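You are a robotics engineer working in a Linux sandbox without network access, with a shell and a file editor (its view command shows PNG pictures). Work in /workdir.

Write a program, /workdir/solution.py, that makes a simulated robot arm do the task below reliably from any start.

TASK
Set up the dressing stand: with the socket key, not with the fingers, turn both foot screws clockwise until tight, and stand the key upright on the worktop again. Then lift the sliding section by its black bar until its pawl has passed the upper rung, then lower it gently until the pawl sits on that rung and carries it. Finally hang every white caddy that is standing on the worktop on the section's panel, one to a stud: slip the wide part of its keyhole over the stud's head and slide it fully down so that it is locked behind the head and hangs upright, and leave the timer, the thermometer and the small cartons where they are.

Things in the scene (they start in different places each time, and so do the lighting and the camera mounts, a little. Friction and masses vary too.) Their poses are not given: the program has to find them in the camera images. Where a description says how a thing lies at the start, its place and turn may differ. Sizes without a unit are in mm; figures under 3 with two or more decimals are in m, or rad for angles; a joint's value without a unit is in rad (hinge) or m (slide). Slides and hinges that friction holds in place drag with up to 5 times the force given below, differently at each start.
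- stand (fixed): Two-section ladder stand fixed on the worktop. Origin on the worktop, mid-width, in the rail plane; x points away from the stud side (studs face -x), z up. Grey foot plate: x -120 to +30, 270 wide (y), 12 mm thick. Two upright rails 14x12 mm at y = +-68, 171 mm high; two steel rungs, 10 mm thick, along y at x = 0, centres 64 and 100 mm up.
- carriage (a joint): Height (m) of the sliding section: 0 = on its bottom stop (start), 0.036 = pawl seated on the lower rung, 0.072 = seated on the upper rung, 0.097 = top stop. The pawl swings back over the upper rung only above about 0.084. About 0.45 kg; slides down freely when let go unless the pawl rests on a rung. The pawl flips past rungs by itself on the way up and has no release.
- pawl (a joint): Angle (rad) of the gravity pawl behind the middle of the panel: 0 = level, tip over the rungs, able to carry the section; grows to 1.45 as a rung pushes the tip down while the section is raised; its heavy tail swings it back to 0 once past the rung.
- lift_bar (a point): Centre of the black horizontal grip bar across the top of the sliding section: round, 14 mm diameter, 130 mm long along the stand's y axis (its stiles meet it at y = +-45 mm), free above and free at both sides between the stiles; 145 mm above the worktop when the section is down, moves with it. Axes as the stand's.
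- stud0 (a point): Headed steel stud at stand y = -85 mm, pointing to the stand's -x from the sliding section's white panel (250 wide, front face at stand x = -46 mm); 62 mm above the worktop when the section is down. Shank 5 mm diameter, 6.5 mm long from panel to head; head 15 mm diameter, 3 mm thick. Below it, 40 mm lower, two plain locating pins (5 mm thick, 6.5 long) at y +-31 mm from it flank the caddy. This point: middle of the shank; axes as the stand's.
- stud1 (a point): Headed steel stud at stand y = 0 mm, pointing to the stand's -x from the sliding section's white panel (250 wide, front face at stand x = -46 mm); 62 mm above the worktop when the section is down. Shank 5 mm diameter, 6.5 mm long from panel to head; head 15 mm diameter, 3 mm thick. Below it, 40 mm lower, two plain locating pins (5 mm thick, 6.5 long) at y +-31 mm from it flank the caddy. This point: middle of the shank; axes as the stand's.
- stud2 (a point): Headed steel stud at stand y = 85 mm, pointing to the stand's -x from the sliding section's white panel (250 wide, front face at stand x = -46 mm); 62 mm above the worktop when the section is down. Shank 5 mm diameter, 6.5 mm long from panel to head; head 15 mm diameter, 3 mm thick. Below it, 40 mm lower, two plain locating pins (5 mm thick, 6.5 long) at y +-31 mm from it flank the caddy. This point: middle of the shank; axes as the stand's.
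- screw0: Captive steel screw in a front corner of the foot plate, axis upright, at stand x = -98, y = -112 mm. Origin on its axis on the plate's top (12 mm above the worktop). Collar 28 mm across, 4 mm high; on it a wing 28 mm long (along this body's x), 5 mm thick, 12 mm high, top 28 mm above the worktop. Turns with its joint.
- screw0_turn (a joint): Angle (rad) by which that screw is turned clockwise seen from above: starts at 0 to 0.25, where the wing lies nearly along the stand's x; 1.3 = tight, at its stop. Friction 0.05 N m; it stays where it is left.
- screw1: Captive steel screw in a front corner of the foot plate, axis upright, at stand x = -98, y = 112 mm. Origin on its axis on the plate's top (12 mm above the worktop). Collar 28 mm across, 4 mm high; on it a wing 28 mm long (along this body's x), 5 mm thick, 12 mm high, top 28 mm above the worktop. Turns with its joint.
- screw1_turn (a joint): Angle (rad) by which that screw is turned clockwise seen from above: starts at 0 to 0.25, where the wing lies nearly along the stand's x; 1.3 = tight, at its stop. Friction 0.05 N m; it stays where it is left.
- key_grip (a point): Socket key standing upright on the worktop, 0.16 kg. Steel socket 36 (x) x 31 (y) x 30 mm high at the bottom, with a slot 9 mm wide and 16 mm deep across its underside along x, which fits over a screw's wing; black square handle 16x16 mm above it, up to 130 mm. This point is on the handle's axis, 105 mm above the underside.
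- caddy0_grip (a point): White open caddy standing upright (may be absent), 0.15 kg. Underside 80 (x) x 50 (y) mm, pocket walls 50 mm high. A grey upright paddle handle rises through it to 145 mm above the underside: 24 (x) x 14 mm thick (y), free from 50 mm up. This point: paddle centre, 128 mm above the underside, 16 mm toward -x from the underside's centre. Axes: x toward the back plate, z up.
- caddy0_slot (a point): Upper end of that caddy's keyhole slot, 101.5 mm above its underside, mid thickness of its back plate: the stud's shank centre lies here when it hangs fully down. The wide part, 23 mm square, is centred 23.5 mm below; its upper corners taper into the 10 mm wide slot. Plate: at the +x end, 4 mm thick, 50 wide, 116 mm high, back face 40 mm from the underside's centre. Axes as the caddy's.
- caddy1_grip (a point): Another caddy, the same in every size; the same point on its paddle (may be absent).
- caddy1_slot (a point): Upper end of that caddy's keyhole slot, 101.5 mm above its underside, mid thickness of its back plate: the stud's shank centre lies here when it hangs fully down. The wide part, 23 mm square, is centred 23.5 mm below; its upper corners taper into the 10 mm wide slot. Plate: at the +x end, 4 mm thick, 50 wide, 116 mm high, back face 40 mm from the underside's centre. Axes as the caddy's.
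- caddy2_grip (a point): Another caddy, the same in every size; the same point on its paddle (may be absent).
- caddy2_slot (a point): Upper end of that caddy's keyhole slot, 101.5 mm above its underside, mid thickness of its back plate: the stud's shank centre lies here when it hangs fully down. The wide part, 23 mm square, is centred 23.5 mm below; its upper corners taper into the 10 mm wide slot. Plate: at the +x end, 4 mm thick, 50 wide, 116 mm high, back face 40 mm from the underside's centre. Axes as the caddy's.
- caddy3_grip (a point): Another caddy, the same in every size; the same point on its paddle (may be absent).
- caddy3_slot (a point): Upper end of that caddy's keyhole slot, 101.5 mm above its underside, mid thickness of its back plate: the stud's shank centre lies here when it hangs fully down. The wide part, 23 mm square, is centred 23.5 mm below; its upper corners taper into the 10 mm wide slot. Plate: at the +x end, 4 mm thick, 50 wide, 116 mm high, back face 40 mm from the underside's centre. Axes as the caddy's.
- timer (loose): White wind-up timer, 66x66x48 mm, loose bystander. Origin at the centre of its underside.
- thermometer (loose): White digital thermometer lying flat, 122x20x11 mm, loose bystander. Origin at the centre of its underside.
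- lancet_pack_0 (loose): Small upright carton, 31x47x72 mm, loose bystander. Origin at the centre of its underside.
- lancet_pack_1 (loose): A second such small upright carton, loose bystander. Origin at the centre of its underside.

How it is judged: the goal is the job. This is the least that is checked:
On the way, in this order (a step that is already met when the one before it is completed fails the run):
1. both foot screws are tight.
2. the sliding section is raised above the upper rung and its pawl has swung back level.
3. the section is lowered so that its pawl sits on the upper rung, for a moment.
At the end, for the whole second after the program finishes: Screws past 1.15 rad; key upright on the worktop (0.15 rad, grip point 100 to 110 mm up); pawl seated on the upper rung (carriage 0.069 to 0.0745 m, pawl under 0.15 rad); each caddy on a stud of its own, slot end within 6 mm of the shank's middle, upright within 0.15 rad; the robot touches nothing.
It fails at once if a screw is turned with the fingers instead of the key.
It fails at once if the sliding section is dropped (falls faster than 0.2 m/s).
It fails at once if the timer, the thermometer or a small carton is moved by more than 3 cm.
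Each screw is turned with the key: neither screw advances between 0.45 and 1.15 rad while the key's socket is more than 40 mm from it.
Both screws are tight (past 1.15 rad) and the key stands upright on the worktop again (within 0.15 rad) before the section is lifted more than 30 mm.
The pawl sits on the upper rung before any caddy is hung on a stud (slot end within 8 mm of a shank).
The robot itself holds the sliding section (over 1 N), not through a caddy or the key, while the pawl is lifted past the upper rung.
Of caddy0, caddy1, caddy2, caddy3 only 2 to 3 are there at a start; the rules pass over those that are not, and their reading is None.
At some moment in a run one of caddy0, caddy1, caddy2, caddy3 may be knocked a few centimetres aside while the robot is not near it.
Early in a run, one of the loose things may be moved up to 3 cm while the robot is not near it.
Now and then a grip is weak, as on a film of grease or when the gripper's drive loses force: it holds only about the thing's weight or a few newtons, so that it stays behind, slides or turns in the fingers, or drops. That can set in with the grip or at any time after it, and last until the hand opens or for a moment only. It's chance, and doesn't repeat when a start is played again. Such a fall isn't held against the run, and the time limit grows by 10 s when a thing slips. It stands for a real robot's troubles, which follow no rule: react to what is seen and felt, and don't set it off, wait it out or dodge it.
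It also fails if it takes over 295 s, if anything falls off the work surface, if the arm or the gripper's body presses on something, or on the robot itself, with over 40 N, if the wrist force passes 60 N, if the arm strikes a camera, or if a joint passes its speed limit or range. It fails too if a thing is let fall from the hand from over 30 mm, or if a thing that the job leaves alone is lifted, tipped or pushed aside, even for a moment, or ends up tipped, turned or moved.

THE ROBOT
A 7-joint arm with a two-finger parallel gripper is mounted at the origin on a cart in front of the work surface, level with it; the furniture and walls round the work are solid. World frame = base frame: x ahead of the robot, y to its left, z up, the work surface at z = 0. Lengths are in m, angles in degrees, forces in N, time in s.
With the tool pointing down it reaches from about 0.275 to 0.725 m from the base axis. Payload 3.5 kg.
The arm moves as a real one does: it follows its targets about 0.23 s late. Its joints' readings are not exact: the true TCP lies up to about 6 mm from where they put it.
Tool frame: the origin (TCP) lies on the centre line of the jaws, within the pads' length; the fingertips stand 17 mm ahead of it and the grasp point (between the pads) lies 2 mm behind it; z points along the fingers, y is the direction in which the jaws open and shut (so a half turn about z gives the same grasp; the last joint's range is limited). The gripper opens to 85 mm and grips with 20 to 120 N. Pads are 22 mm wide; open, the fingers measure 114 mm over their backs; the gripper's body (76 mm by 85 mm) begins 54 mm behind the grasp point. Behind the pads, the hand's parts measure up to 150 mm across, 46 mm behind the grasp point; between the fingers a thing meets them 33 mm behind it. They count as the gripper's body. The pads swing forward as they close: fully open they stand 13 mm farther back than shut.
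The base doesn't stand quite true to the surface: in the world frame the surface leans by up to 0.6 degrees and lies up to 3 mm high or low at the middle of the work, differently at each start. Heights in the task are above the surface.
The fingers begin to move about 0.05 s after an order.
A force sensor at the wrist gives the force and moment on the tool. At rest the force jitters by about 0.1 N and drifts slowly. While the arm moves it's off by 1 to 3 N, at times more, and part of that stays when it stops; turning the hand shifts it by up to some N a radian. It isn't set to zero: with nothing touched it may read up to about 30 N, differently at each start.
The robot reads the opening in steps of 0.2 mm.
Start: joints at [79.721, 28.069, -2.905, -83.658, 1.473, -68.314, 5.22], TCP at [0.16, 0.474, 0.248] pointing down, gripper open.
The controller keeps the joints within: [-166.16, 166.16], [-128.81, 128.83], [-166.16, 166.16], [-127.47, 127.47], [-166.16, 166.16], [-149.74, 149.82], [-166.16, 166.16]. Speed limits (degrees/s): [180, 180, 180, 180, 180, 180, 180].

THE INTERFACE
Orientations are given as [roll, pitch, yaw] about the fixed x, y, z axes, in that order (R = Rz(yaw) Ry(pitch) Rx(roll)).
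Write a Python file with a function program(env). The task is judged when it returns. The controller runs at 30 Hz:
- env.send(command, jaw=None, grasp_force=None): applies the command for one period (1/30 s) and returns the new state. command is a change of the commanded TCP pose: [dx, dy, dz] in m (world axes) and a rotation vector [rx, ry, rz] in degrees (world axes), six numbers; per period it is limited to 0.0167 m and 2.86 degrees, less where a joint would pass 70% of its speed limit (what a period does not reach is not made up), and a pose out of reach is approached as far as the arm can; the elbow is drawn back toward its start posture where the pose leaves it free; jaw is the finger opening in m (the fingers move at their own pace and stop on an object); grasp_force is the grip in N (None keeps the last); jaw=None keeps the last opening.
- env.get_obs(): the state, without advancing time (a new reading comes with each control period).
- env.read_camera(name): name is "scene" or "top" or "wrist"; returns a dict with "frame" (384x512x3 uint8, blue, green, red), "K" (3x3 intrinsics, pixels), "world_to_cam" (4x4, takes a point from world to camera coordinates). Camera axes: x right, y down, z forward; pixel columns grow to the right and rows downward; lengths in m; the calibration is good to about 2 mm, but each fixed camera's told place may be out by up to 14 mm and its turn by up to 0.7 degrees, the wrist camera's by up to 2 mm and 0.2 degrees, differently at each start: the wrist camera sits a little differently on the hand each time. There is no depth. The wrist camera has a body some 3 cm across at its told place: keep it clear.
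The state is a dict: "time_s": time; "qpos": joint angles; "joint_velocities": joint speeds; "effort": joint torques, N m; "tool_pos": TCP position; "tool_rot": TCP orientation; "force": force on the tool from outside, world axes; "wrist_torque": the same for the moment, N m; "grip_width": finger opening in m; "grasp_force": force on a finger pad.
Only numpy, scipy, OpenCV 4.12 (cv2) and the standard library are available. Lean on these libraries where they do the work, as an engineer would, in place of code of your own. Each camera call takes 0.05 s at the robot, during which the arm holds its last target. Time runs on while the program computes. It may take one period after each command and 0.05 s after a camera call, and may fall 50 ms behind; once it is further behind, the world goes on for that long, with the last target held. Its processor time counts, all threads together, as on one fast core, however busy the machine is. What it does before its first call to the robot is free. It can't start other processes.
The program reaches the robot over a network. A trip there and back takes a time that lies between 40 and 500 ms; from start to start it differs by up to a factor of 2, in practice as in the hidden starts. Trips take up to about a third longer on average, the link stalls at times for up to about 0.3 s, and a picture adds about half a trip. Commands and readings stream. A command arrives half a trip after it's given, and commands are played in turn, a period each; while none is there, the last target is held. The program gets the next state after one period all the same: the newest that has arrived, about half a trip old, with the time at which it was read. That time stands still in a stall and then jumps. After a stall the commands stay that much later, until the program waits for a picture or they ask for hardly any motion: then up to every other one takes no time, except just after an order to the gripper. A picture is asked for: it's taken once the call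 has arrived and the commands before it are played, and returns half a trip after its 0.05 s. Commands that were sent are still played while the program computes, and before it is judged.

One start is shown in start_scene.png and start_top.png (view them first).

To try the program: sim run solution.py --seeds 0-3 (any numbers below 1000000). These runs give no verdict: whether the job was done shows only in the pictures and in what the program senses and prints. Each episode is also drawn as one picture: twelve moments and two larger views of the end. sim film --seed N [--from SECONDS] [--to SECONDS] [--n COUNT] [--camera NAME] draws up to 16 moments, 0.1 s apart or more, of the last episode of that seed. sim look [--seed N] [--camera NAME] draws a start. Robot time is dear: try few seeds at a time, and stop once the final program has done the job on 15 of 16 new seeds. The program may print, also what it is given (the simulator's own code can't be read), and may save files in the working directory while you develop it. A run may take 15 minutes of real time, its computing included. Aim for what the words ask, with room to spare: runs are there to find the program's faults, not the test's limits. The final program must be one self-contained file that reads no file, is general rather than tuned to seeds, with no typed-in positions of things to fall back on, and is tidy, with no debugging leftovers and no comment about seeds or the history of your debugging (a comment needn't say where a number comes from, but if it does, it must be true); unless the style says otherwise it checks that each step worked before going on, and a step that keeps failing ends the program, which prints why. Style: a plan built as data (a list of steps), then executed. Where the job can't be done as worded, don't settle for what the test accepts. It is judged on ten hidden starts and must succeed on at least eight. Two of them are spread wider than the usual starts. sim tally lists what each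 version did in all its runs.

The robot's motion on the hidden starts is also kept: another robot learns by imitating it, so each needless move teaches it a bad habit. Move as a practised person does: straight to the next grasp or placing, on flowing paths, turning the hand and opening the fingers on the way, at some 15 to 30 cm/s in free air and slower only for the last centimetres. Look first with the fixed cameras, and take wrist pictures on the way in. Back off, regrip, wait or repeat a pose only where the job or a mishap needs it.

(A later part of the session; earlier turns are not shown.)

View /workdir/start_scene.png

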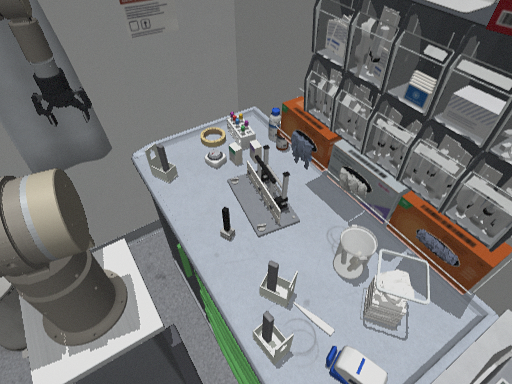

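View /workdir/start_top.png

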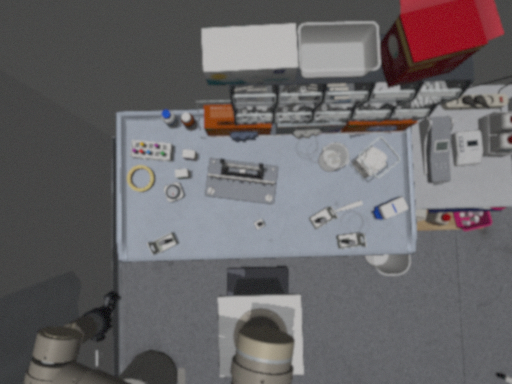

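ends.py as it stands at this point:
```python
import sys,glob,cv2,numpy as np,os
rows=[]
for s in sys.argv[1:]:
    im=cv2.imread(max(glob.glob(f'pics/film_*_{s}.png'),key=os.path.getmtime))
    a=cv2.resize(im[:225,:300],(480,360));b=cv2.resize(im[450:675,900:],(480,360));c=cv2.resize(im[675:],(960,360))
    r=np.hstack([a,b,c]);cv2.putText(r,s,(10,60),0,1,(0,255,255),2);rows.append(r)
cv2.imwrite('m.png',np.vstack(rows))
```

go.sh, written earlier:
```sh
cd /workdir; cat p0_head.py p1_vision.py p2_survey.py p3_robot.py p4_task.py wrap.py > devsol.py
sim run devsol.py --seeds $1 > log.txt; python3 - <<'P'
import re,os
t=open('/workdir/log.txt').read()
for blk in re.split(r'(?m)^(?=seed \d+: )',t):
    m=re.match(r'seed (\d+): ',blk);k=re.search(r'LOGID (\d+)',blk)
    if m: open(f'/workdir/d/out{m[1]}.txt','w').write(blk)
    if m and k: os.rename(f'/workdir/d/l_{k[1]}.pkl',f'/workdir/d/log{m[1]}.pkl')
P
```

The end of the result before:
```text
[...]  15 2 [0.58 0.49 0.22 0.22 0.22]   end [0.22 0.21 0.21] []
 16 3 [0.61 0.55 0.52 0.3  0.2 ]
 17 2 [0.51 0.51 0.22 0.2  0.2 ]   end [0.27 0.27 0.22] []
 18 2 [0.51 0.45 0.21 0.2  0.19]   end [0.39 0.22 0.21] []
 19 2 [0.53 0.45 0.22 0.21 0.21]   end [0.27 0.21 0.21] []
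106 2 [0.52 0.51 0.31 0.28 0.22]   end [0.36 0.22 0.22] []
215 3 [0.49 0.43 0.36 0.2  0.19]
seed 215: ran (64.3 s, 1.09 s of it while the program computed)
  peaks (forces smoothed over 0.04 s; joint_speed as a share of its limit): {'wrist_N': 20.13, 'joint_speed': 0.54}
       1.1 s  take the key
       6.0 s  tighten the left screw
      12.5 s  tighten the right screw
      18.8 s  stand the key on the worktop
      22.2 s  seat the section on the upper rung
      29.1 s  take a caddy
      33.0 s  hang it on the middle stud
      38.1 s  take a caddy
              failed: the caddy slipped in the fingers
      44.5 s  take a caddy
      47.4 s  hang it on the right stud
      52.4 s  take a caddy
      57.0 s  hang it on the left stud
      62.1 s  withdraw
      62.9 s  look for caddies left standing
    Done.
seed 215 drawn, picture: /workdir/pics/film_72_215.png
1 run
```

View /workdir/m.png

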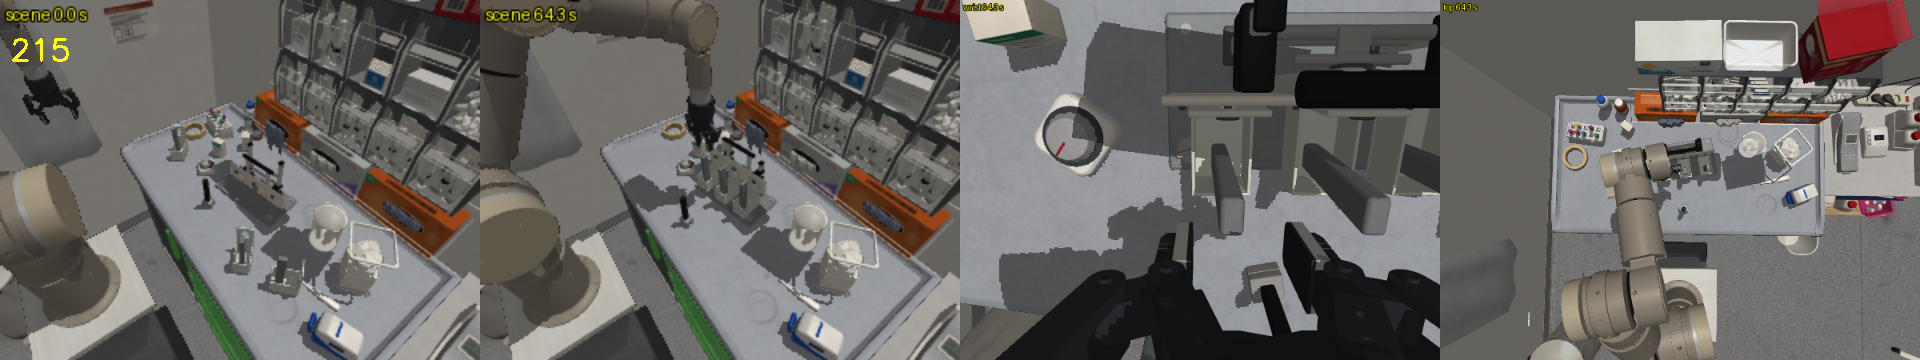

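```bash
cd /workdir && grep -niE "note\(|trace|DBG|seed|pickle|open\(['\"f]|\.last" solution.py; head -22 solution.py; sed -n '/^def is_caddy/,/^# ---.*motion/p' solution.py; sim run solution.py --seeds 300-303 > h1.txt; grep -vE "^ +[0-9.]+ s  |printed|drawn" h1.txt; python3 ends.py 300 301 302 303
```

View /workdir/m.png

```text
"""Set up the dressing stand: tighten its screws, raise its section, hang the caddies.

Things are found by fitting edge models to the pictures: roughly with the fixed cameras, finely
with the wrist camera on the way in. The job is a list of steps (see make_plan); each step checks
its own result and is tried again if it failed. Lengths are in m and angles in rad, except in the
shape models, which are written in mm.
"""
import itertools

import cv2
import numpy as np
from scipy.ndimage import maximum_filter
from scipy.spatial.transform import Rotation

cv2.setNumThreads(1)
MM = 0.001
DEG = np.pi / 180
UP = np.array([0.0, 0.0, 1.0])
REACH = 0.725


# ------------------------------------------------------------------------------------ geometry
def is_caddy(scene, T, score):
    """Whether a match is a caddy. A middling one (flat light, or clutter) is settled by a fine fit."""
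    if 0.24 < score < 0.45:
        T, _ = scene.search(CADDY[COARSE], T, [0], grid(0.008, 0.002), 0)
        _, support = scene.fit(CADDY[FINE], T, [0.004, 0.004, 0.003, 0.004, 0.004, 0.08], widths=(1.5, 1.0, 0.7))
        return score + support > 1.03
    return score >= 0.45


def find_things(views, stand):
    """The poses of the standing caddies, and the likeliest pose of the key (None if there is none)."""
    scene = views[0]
    worktop = np.median(scene.brightness(work_grid(0.03).reshape(-1, 3)))
    places, caddies, others = [], [], []
    for place in dark_posts(scene, stand, 10) + dark_posts(views[1], stand, 10):
        if all(distance(place, other) > 0.016 for other in places):
            places.append(place)
    matches = [match_post(views, p, CADDY[COARSE], PADDLE, np.arange(0, 360, 20) * DEG, 0.004) for p in places]
    for place, (T, score) in sorted(zip(places, matches), key=lambda m: -m[1][1]):
        if score > 0.22:
            T, score = match_post(views, apply(T, PADDLE), CADDY[COARSE], PADDLE,
                                  yaw_of(T) + np.arange(-12, 13, 6) * DEG, 0.002)
            paddle = apply(T, PADDLE + np.outer(np.linspace(0.08, 0.135, 6), UP))
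            paddle = paddle[scene.usable(scene.pixels(paddle))]
            if len(paddle) and np.median(scene.brightness(paddle)) > 0.9 * worktop:
                score *= 0.6
        if all(distance(T[:3, 3], other[:3, 3]) > 0.05 for other in caddies) and is_caddy(scene, T, score):
            caddies.append(T)
        else:
            others.append(place)
    keys = []
    for place in others:
        shaft = scene.brightness(place + np.outer([0.06, 0.08, 0.1], UP))
        if np.median(shaft) < 0.5 * worktop and all(gap(place, (T, 0.04, 0.025)) > 0.01 for T in caddies):
            T, score = match_post(views, place, KEY[COARSE], np.zeros(3), np.arange(0, 180, 15) * DEG, 0.003)
            shaft = scene.brightness(apply(T, np.outer([0.045, 0.06, 0.075, 0.09, 0.105, 0.12], UP)))
            keys.append((score - shaft.mean() / worktop, T))
    return caddies[:3], max(keys, key=lambda k: k[0], default=(0, None))[1]


# -------------------------------------------------------------------------------------- motion
seed 300: ran (50.49 s, 1.37 s of it while the program computed)
  peaks (forces smoothed over 0.04 s; joint_speed as a share of its limit): {'wrist_N': 15.46, 'joint_speed': 0.54}
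              failed: the screw's stop was not felt
    Done.
seed 301: ran (51.0 s, 1.46 s of it while the program computed)
  peaks (forces smoothed over 0.04 s; joint_speed as a share of its limit): {'wrist_N': 14.17, 'joint_speed': 0.53}
    Done.
seed 302: ran (50.78 s, 1.19 s of it while the program computed)
  peaks (forces smoothed over 0.04 s; joint_speed as a share of its limit): {'wrist_N': 16.95, 'joint_speed': 0.53}
    Done.
seed 303: ran (55.38 s, 0.99 s of it while the program computed)
  peaks (forces smoothed over 0.04 s; joint_speed as a share of its limit): {'wrist_N': 17.8, 'joint_speed': 0.5}
    Done.
4 run
```

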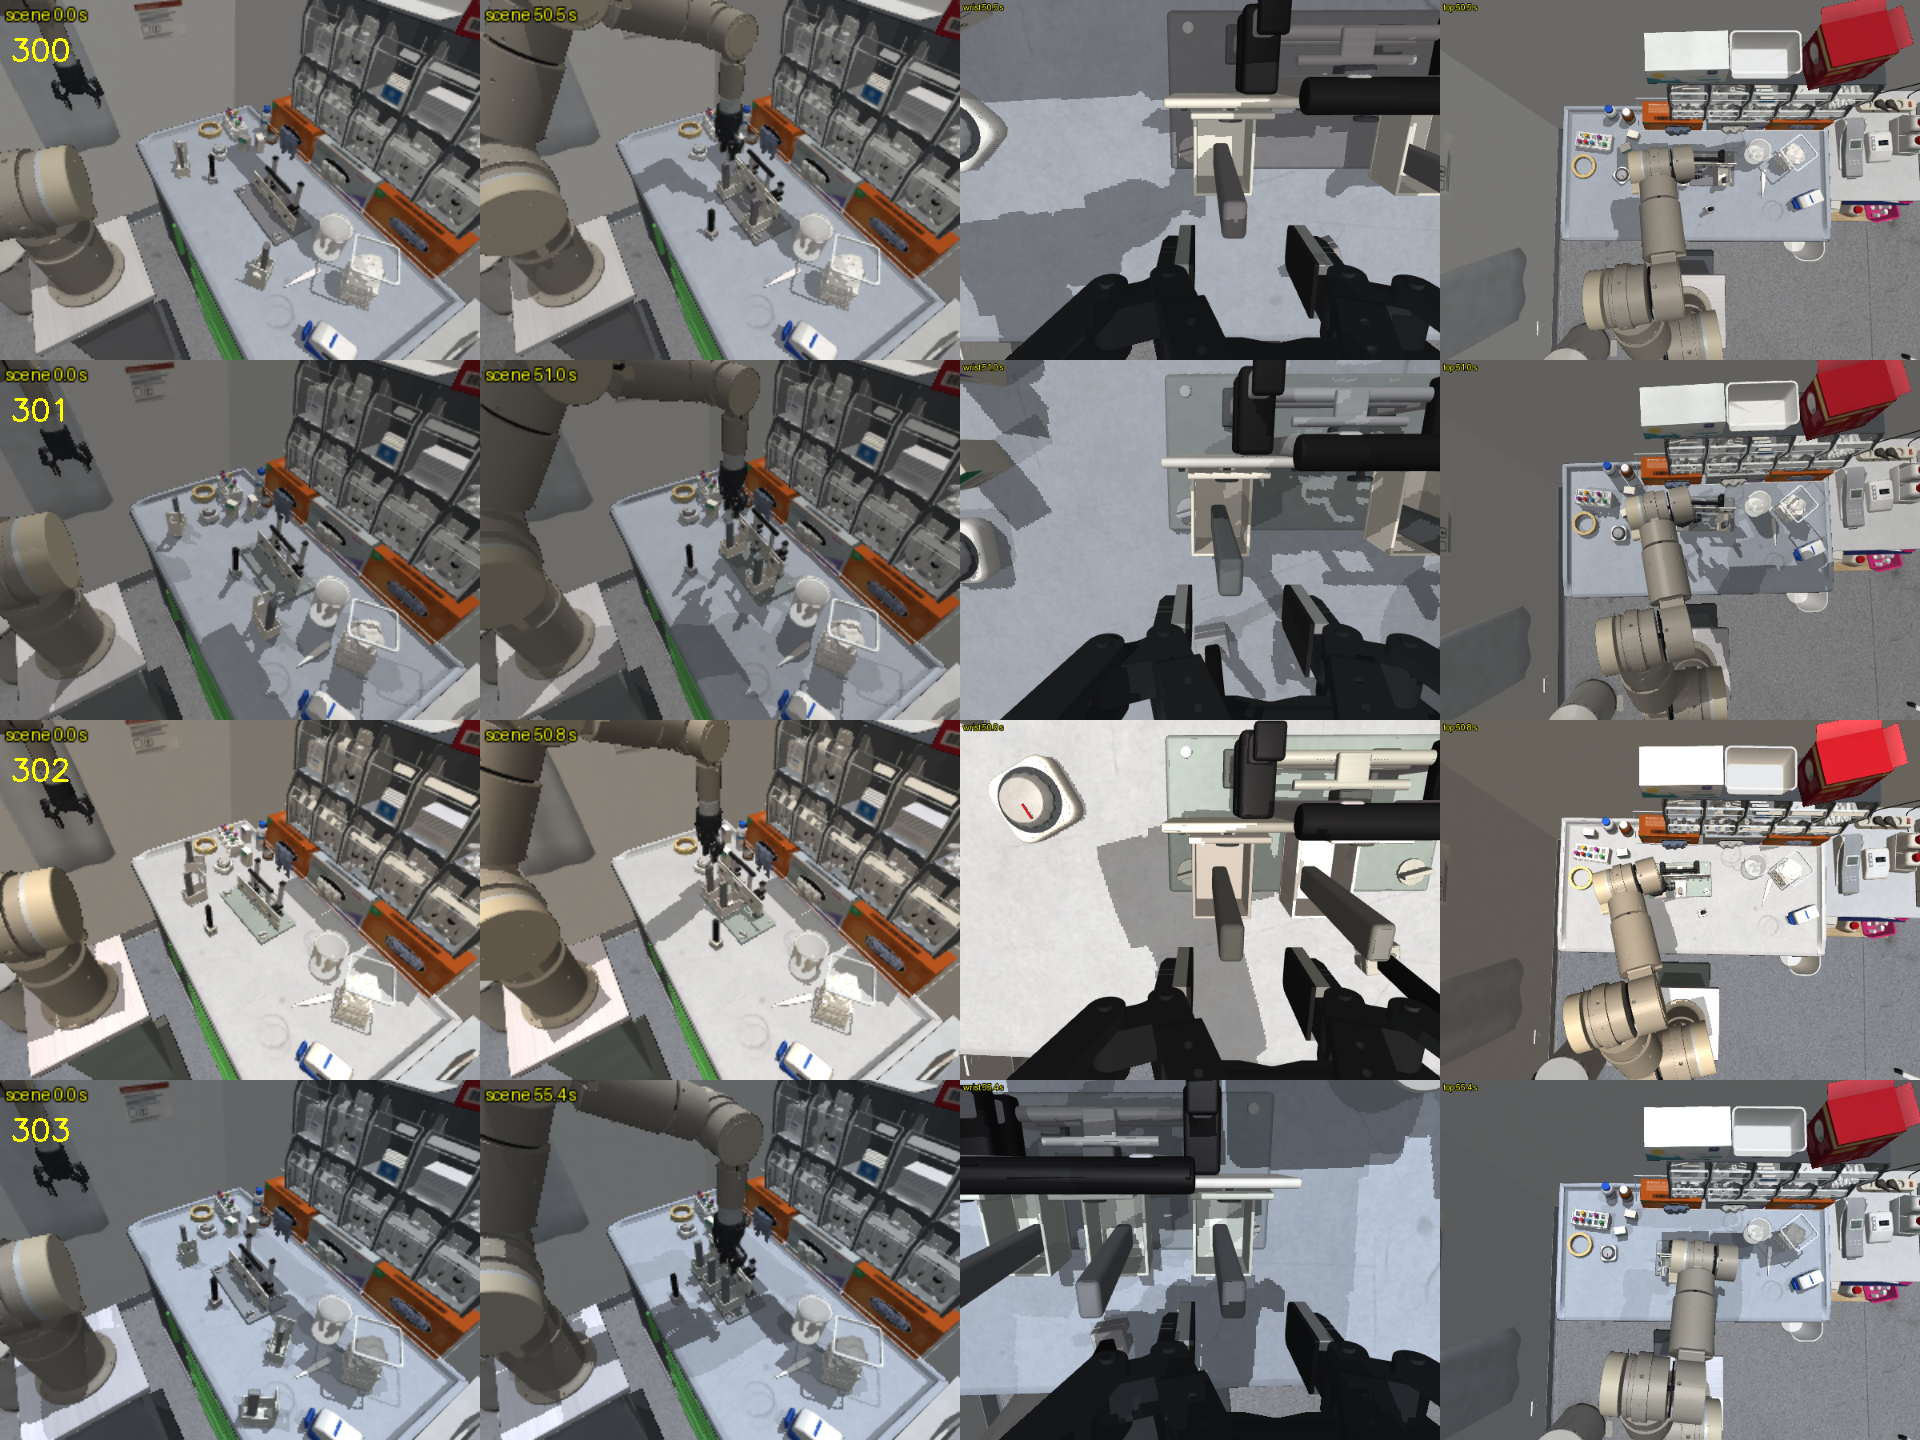

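```bash
cd /workdir && sed -n 4,12p h1.txt; sim film --seed 300 --from 16 --to 27 --n 12 --camera wrist; cp $(ls -t pics/part_*_300.png | head -1) p300.png; sim run solution.py --seeds 304-307 > h2.txt; grep -vE "^ +[0-9.]+ s  |printed|drawn" h2.txt; python3 ends.py 304 305 306 307
```

View /workdir/p300.png

View /workdir/m.png

```text
       0.9 s  take the key
       5.3 s  tighten the left screw
      11.8 s  tighten the right screw
              failed: the screw's stop was not felt
      18.4 s  tighten the right screw
      19.2 s  stand the key on the worktop
      22.1 s  seat the section on the upper rung
      28.5 s  take a caddy
      32.0 s  hang it on the right stud
picture: /workdir/pics/part_3_300.png
seed 304: ran (58.54 s, 0.97 s of it while the program computed)
  peaks (forces smoothed over 0.04 s; joint_speed as a share of its limit): {'wrist_N': 17.09, 'joint_speed': 0.4}
    Done.
seed 305: ran (58.82 s, 1.32 s of it while the program computed)
  peaks (forces smoothed over 0.04 s; joint_speed as a share of its limit): {'wrist_N': 18.48, 'joint_speed': 0.53}
    Done.
seed 306: ran (55.55 s, 1.06 s of it while the program computed)
  peaks (forces smoothed over 0.04 s; joint_speed as a share of its limit): {'wrist_N': 14.48, 'joint_speed': 0.56}
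    Done.
seed 307: ran (86.13 s, 4.17 s of it while the program computed)
  peaks (forces smoothed over 0.04 s; joint_speed as a share of its limit): {'wrist_N': 24.56, 'joint_speed': 0.44}
              failed: the caddy has moved
              failed: the caddy has moved
              failed: the caddy has moved
              failed: the caddy has moved
              failed: the caddy has moved
    Stopped: could not take a caddy in 5 tries.
4 run
```

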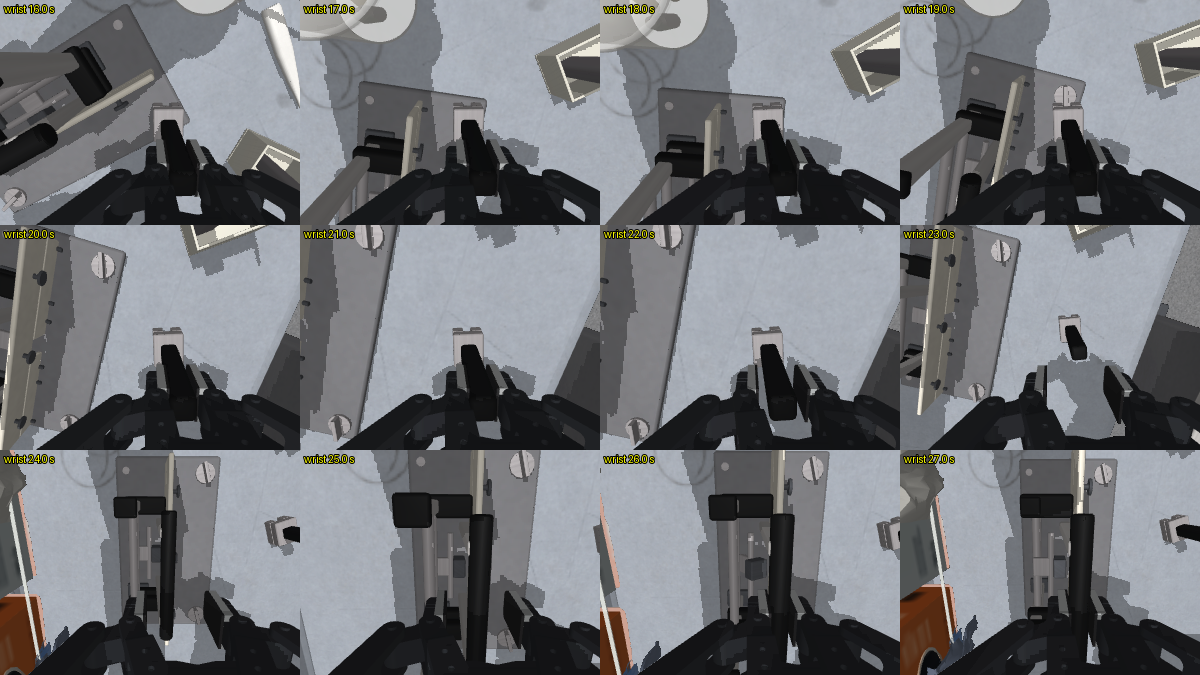

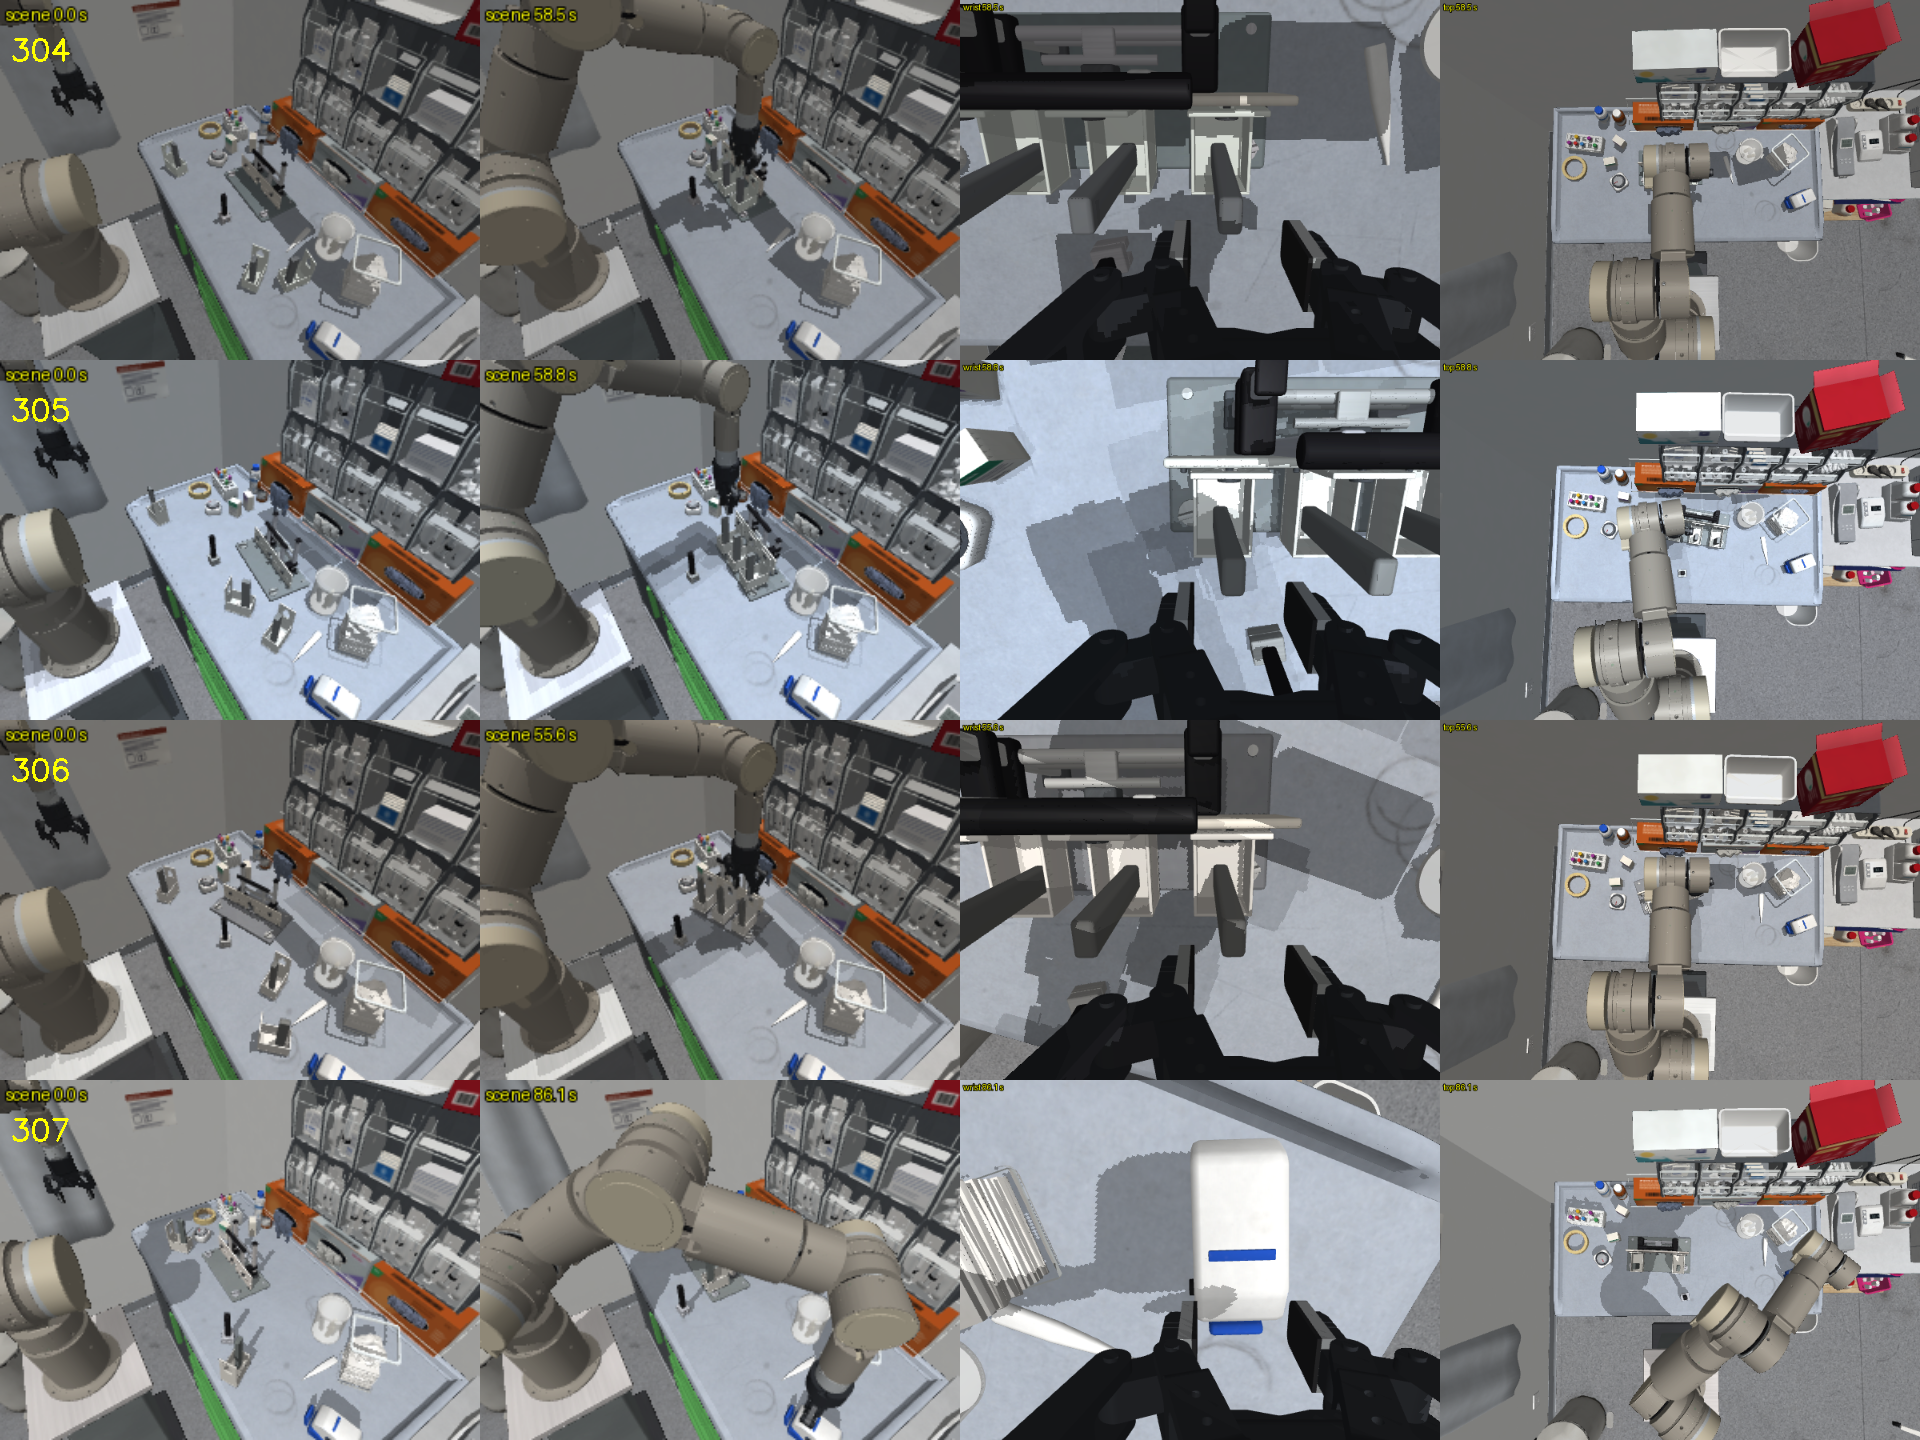

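```bash
cd /workdir && sed -n '/seed 307: r/,$p' h2.txt | head -24; cp wrap.py wrap0.py; echo "TRIES = 2" >> wrap.py; bash go.sh 307; mv wrap0.py wrap.py; grep -E "survey|more|standing|preclose|failed|Stop|Done" d/out307.txt | cut -c1-220
```

```text
seed 307: ran (86.13 s, 4.17 s of it while the program computed)
  peaks (forces smoothed over 0.04 s; joint_speed as a share of its limit): {'wrist_N': 24.56, 'joint_speed': 0.44}
  printed:
       1.1 s  take the key
       6.2 s  tighten the right screw
      12.0 s  tighten the left screw
      18.6 s  stand the key on the worktop
      21.8 s  seat the section on the upper rung
      28.6 s  take a caddy
      32.3 s  hang it on the left stud
      38.2 s  take a caddy
      43.0 s  hang it on the right stud
      49.0 s  withdraw
      49.8 s  look for caddies left standing
      50.8 s  take a caddy
              failed: the caddy has moved
      56.9 s  take a caddy
              failed: the caddy has moved
      63.7 s  take a caddy
              failed: the caddy has moved
      70.8 s  take a caddy
              failed: the caddy has moved
      77.6 s  take a caddy
              failed: the caddy has moved
        [0.0] survey [597.  99.   0.   0.   0.  -2.] [ 388. -141.    0.    0.    0.  135.] [436.6 324.9   0.    0.    0.  126. ] [ 357.6 -237.     0.     0.     0.  -154. ]
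        [3.9] standing [ 415.3 -157.8    2.    -0.2    0.   142.6] [0.603 0.338] guess [ 388. -141.    0.    0.    0.  135.]
        [5.0] preclose [ 414.4 -157.7    2.6   -0.2   -0.1  142.8] 0.909 [-0.91   0.123  0.619] 0.006
        [30.1] standing [445.8 312.6   1.6  -0.2  -0.3 128.9] [0.689] guess [445.6 311.5   3.4   0.    0.  126. ]
        [31.1] preclose [445.  312.7   4.   -0.3  -0.7 129.1] 0.895 [-0.86   0.082  2.453] 0.006
        [40.7] standing [ 363.4 -253.4    0.5   -0.    -0.2 -150.6] [0.71] guess [ 366.6 -250.4    3.4    0.     0.  -154. ]
        [41.8] preclose [ 363.1 -253.3    1.1   -0.    -0.1 -150.5] 0.903 [-0.253  0.081  0.584] 0.005
      50.3 s  look for caddies left standing
        [50.3] more [ 477.6 -540.6    0.     0.     0.   106. ] [0.134 0.247 0.288 0.227 0.246 0.218 0.215 0.212 0.206 0.19  0.188 0.183 0.18  0.178 0.176 0.168 0.166 0.16  0.156 0.156]
        [53.5] standing [ 470.6 -502.1    1.1   -0.    -0.   111.1] [0.262] guess [ 477.6 -540.6    0.     0.     0.   106. ]
        [53.5] standing [ 470.7 -502.6    2.5   -0.     0.   -68.8] [0.322] guess [ 477.6 -540.6    0.     0.     0.   106. ]
        [56.8] preclose [ 471.2 -502.5    1.1   -0.     0.   -67.6] 0.085 [ 0.552  0.096 -1.402] 0.007
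        [56.8] standing [ 474.8 -518.3    1.    -0.     0.   -69.9] [0.243] guess [ 470.7 -502.6    2.5   -0.     0.   -68.8]
        [56.8] standing [ 474.9 -520.5    3.8    0.    -0.   111.3] [0.325] guess [ 470.7 -502.6    2.5   -0.     0.   -68.8]
              failed: the caddy has moved
        [60.2] standing [ 470.8 -500.8    5.3    0.    -0.   110.2] [0.249] guess [ 474.9 -520.5    3.8    0.    -0.   111.3]
        [60.2] standing [ 470.2 -500.1    8.2   -0.     0.1  -69.2] [0.322] guess [ 474.9 -520.5    3.8    0.    -0.   111.3]
        [63.7] preclose [ 469.3 -499.1    7.6    0.     0.1  -71.4] 0.129 [-0.823  1.069 -0.591] 0.006
        [63.7] standing [ 473.8 -517.3    9.1   -0.     0.1  -69.7] [0.225] guess [ 470.2 -500.1    8.2   -0.     0.1  -69.2]
        [63.7] standing [ 474.3 -522.2    7.2   -0.    -0.1  108.2] [0.364] guess [ 470.2 -500.1    8.2   -0.     0.1  -69.2]
              failed: the caddy has moved
    Stopped: could not take a caddy in 2 tries.
```

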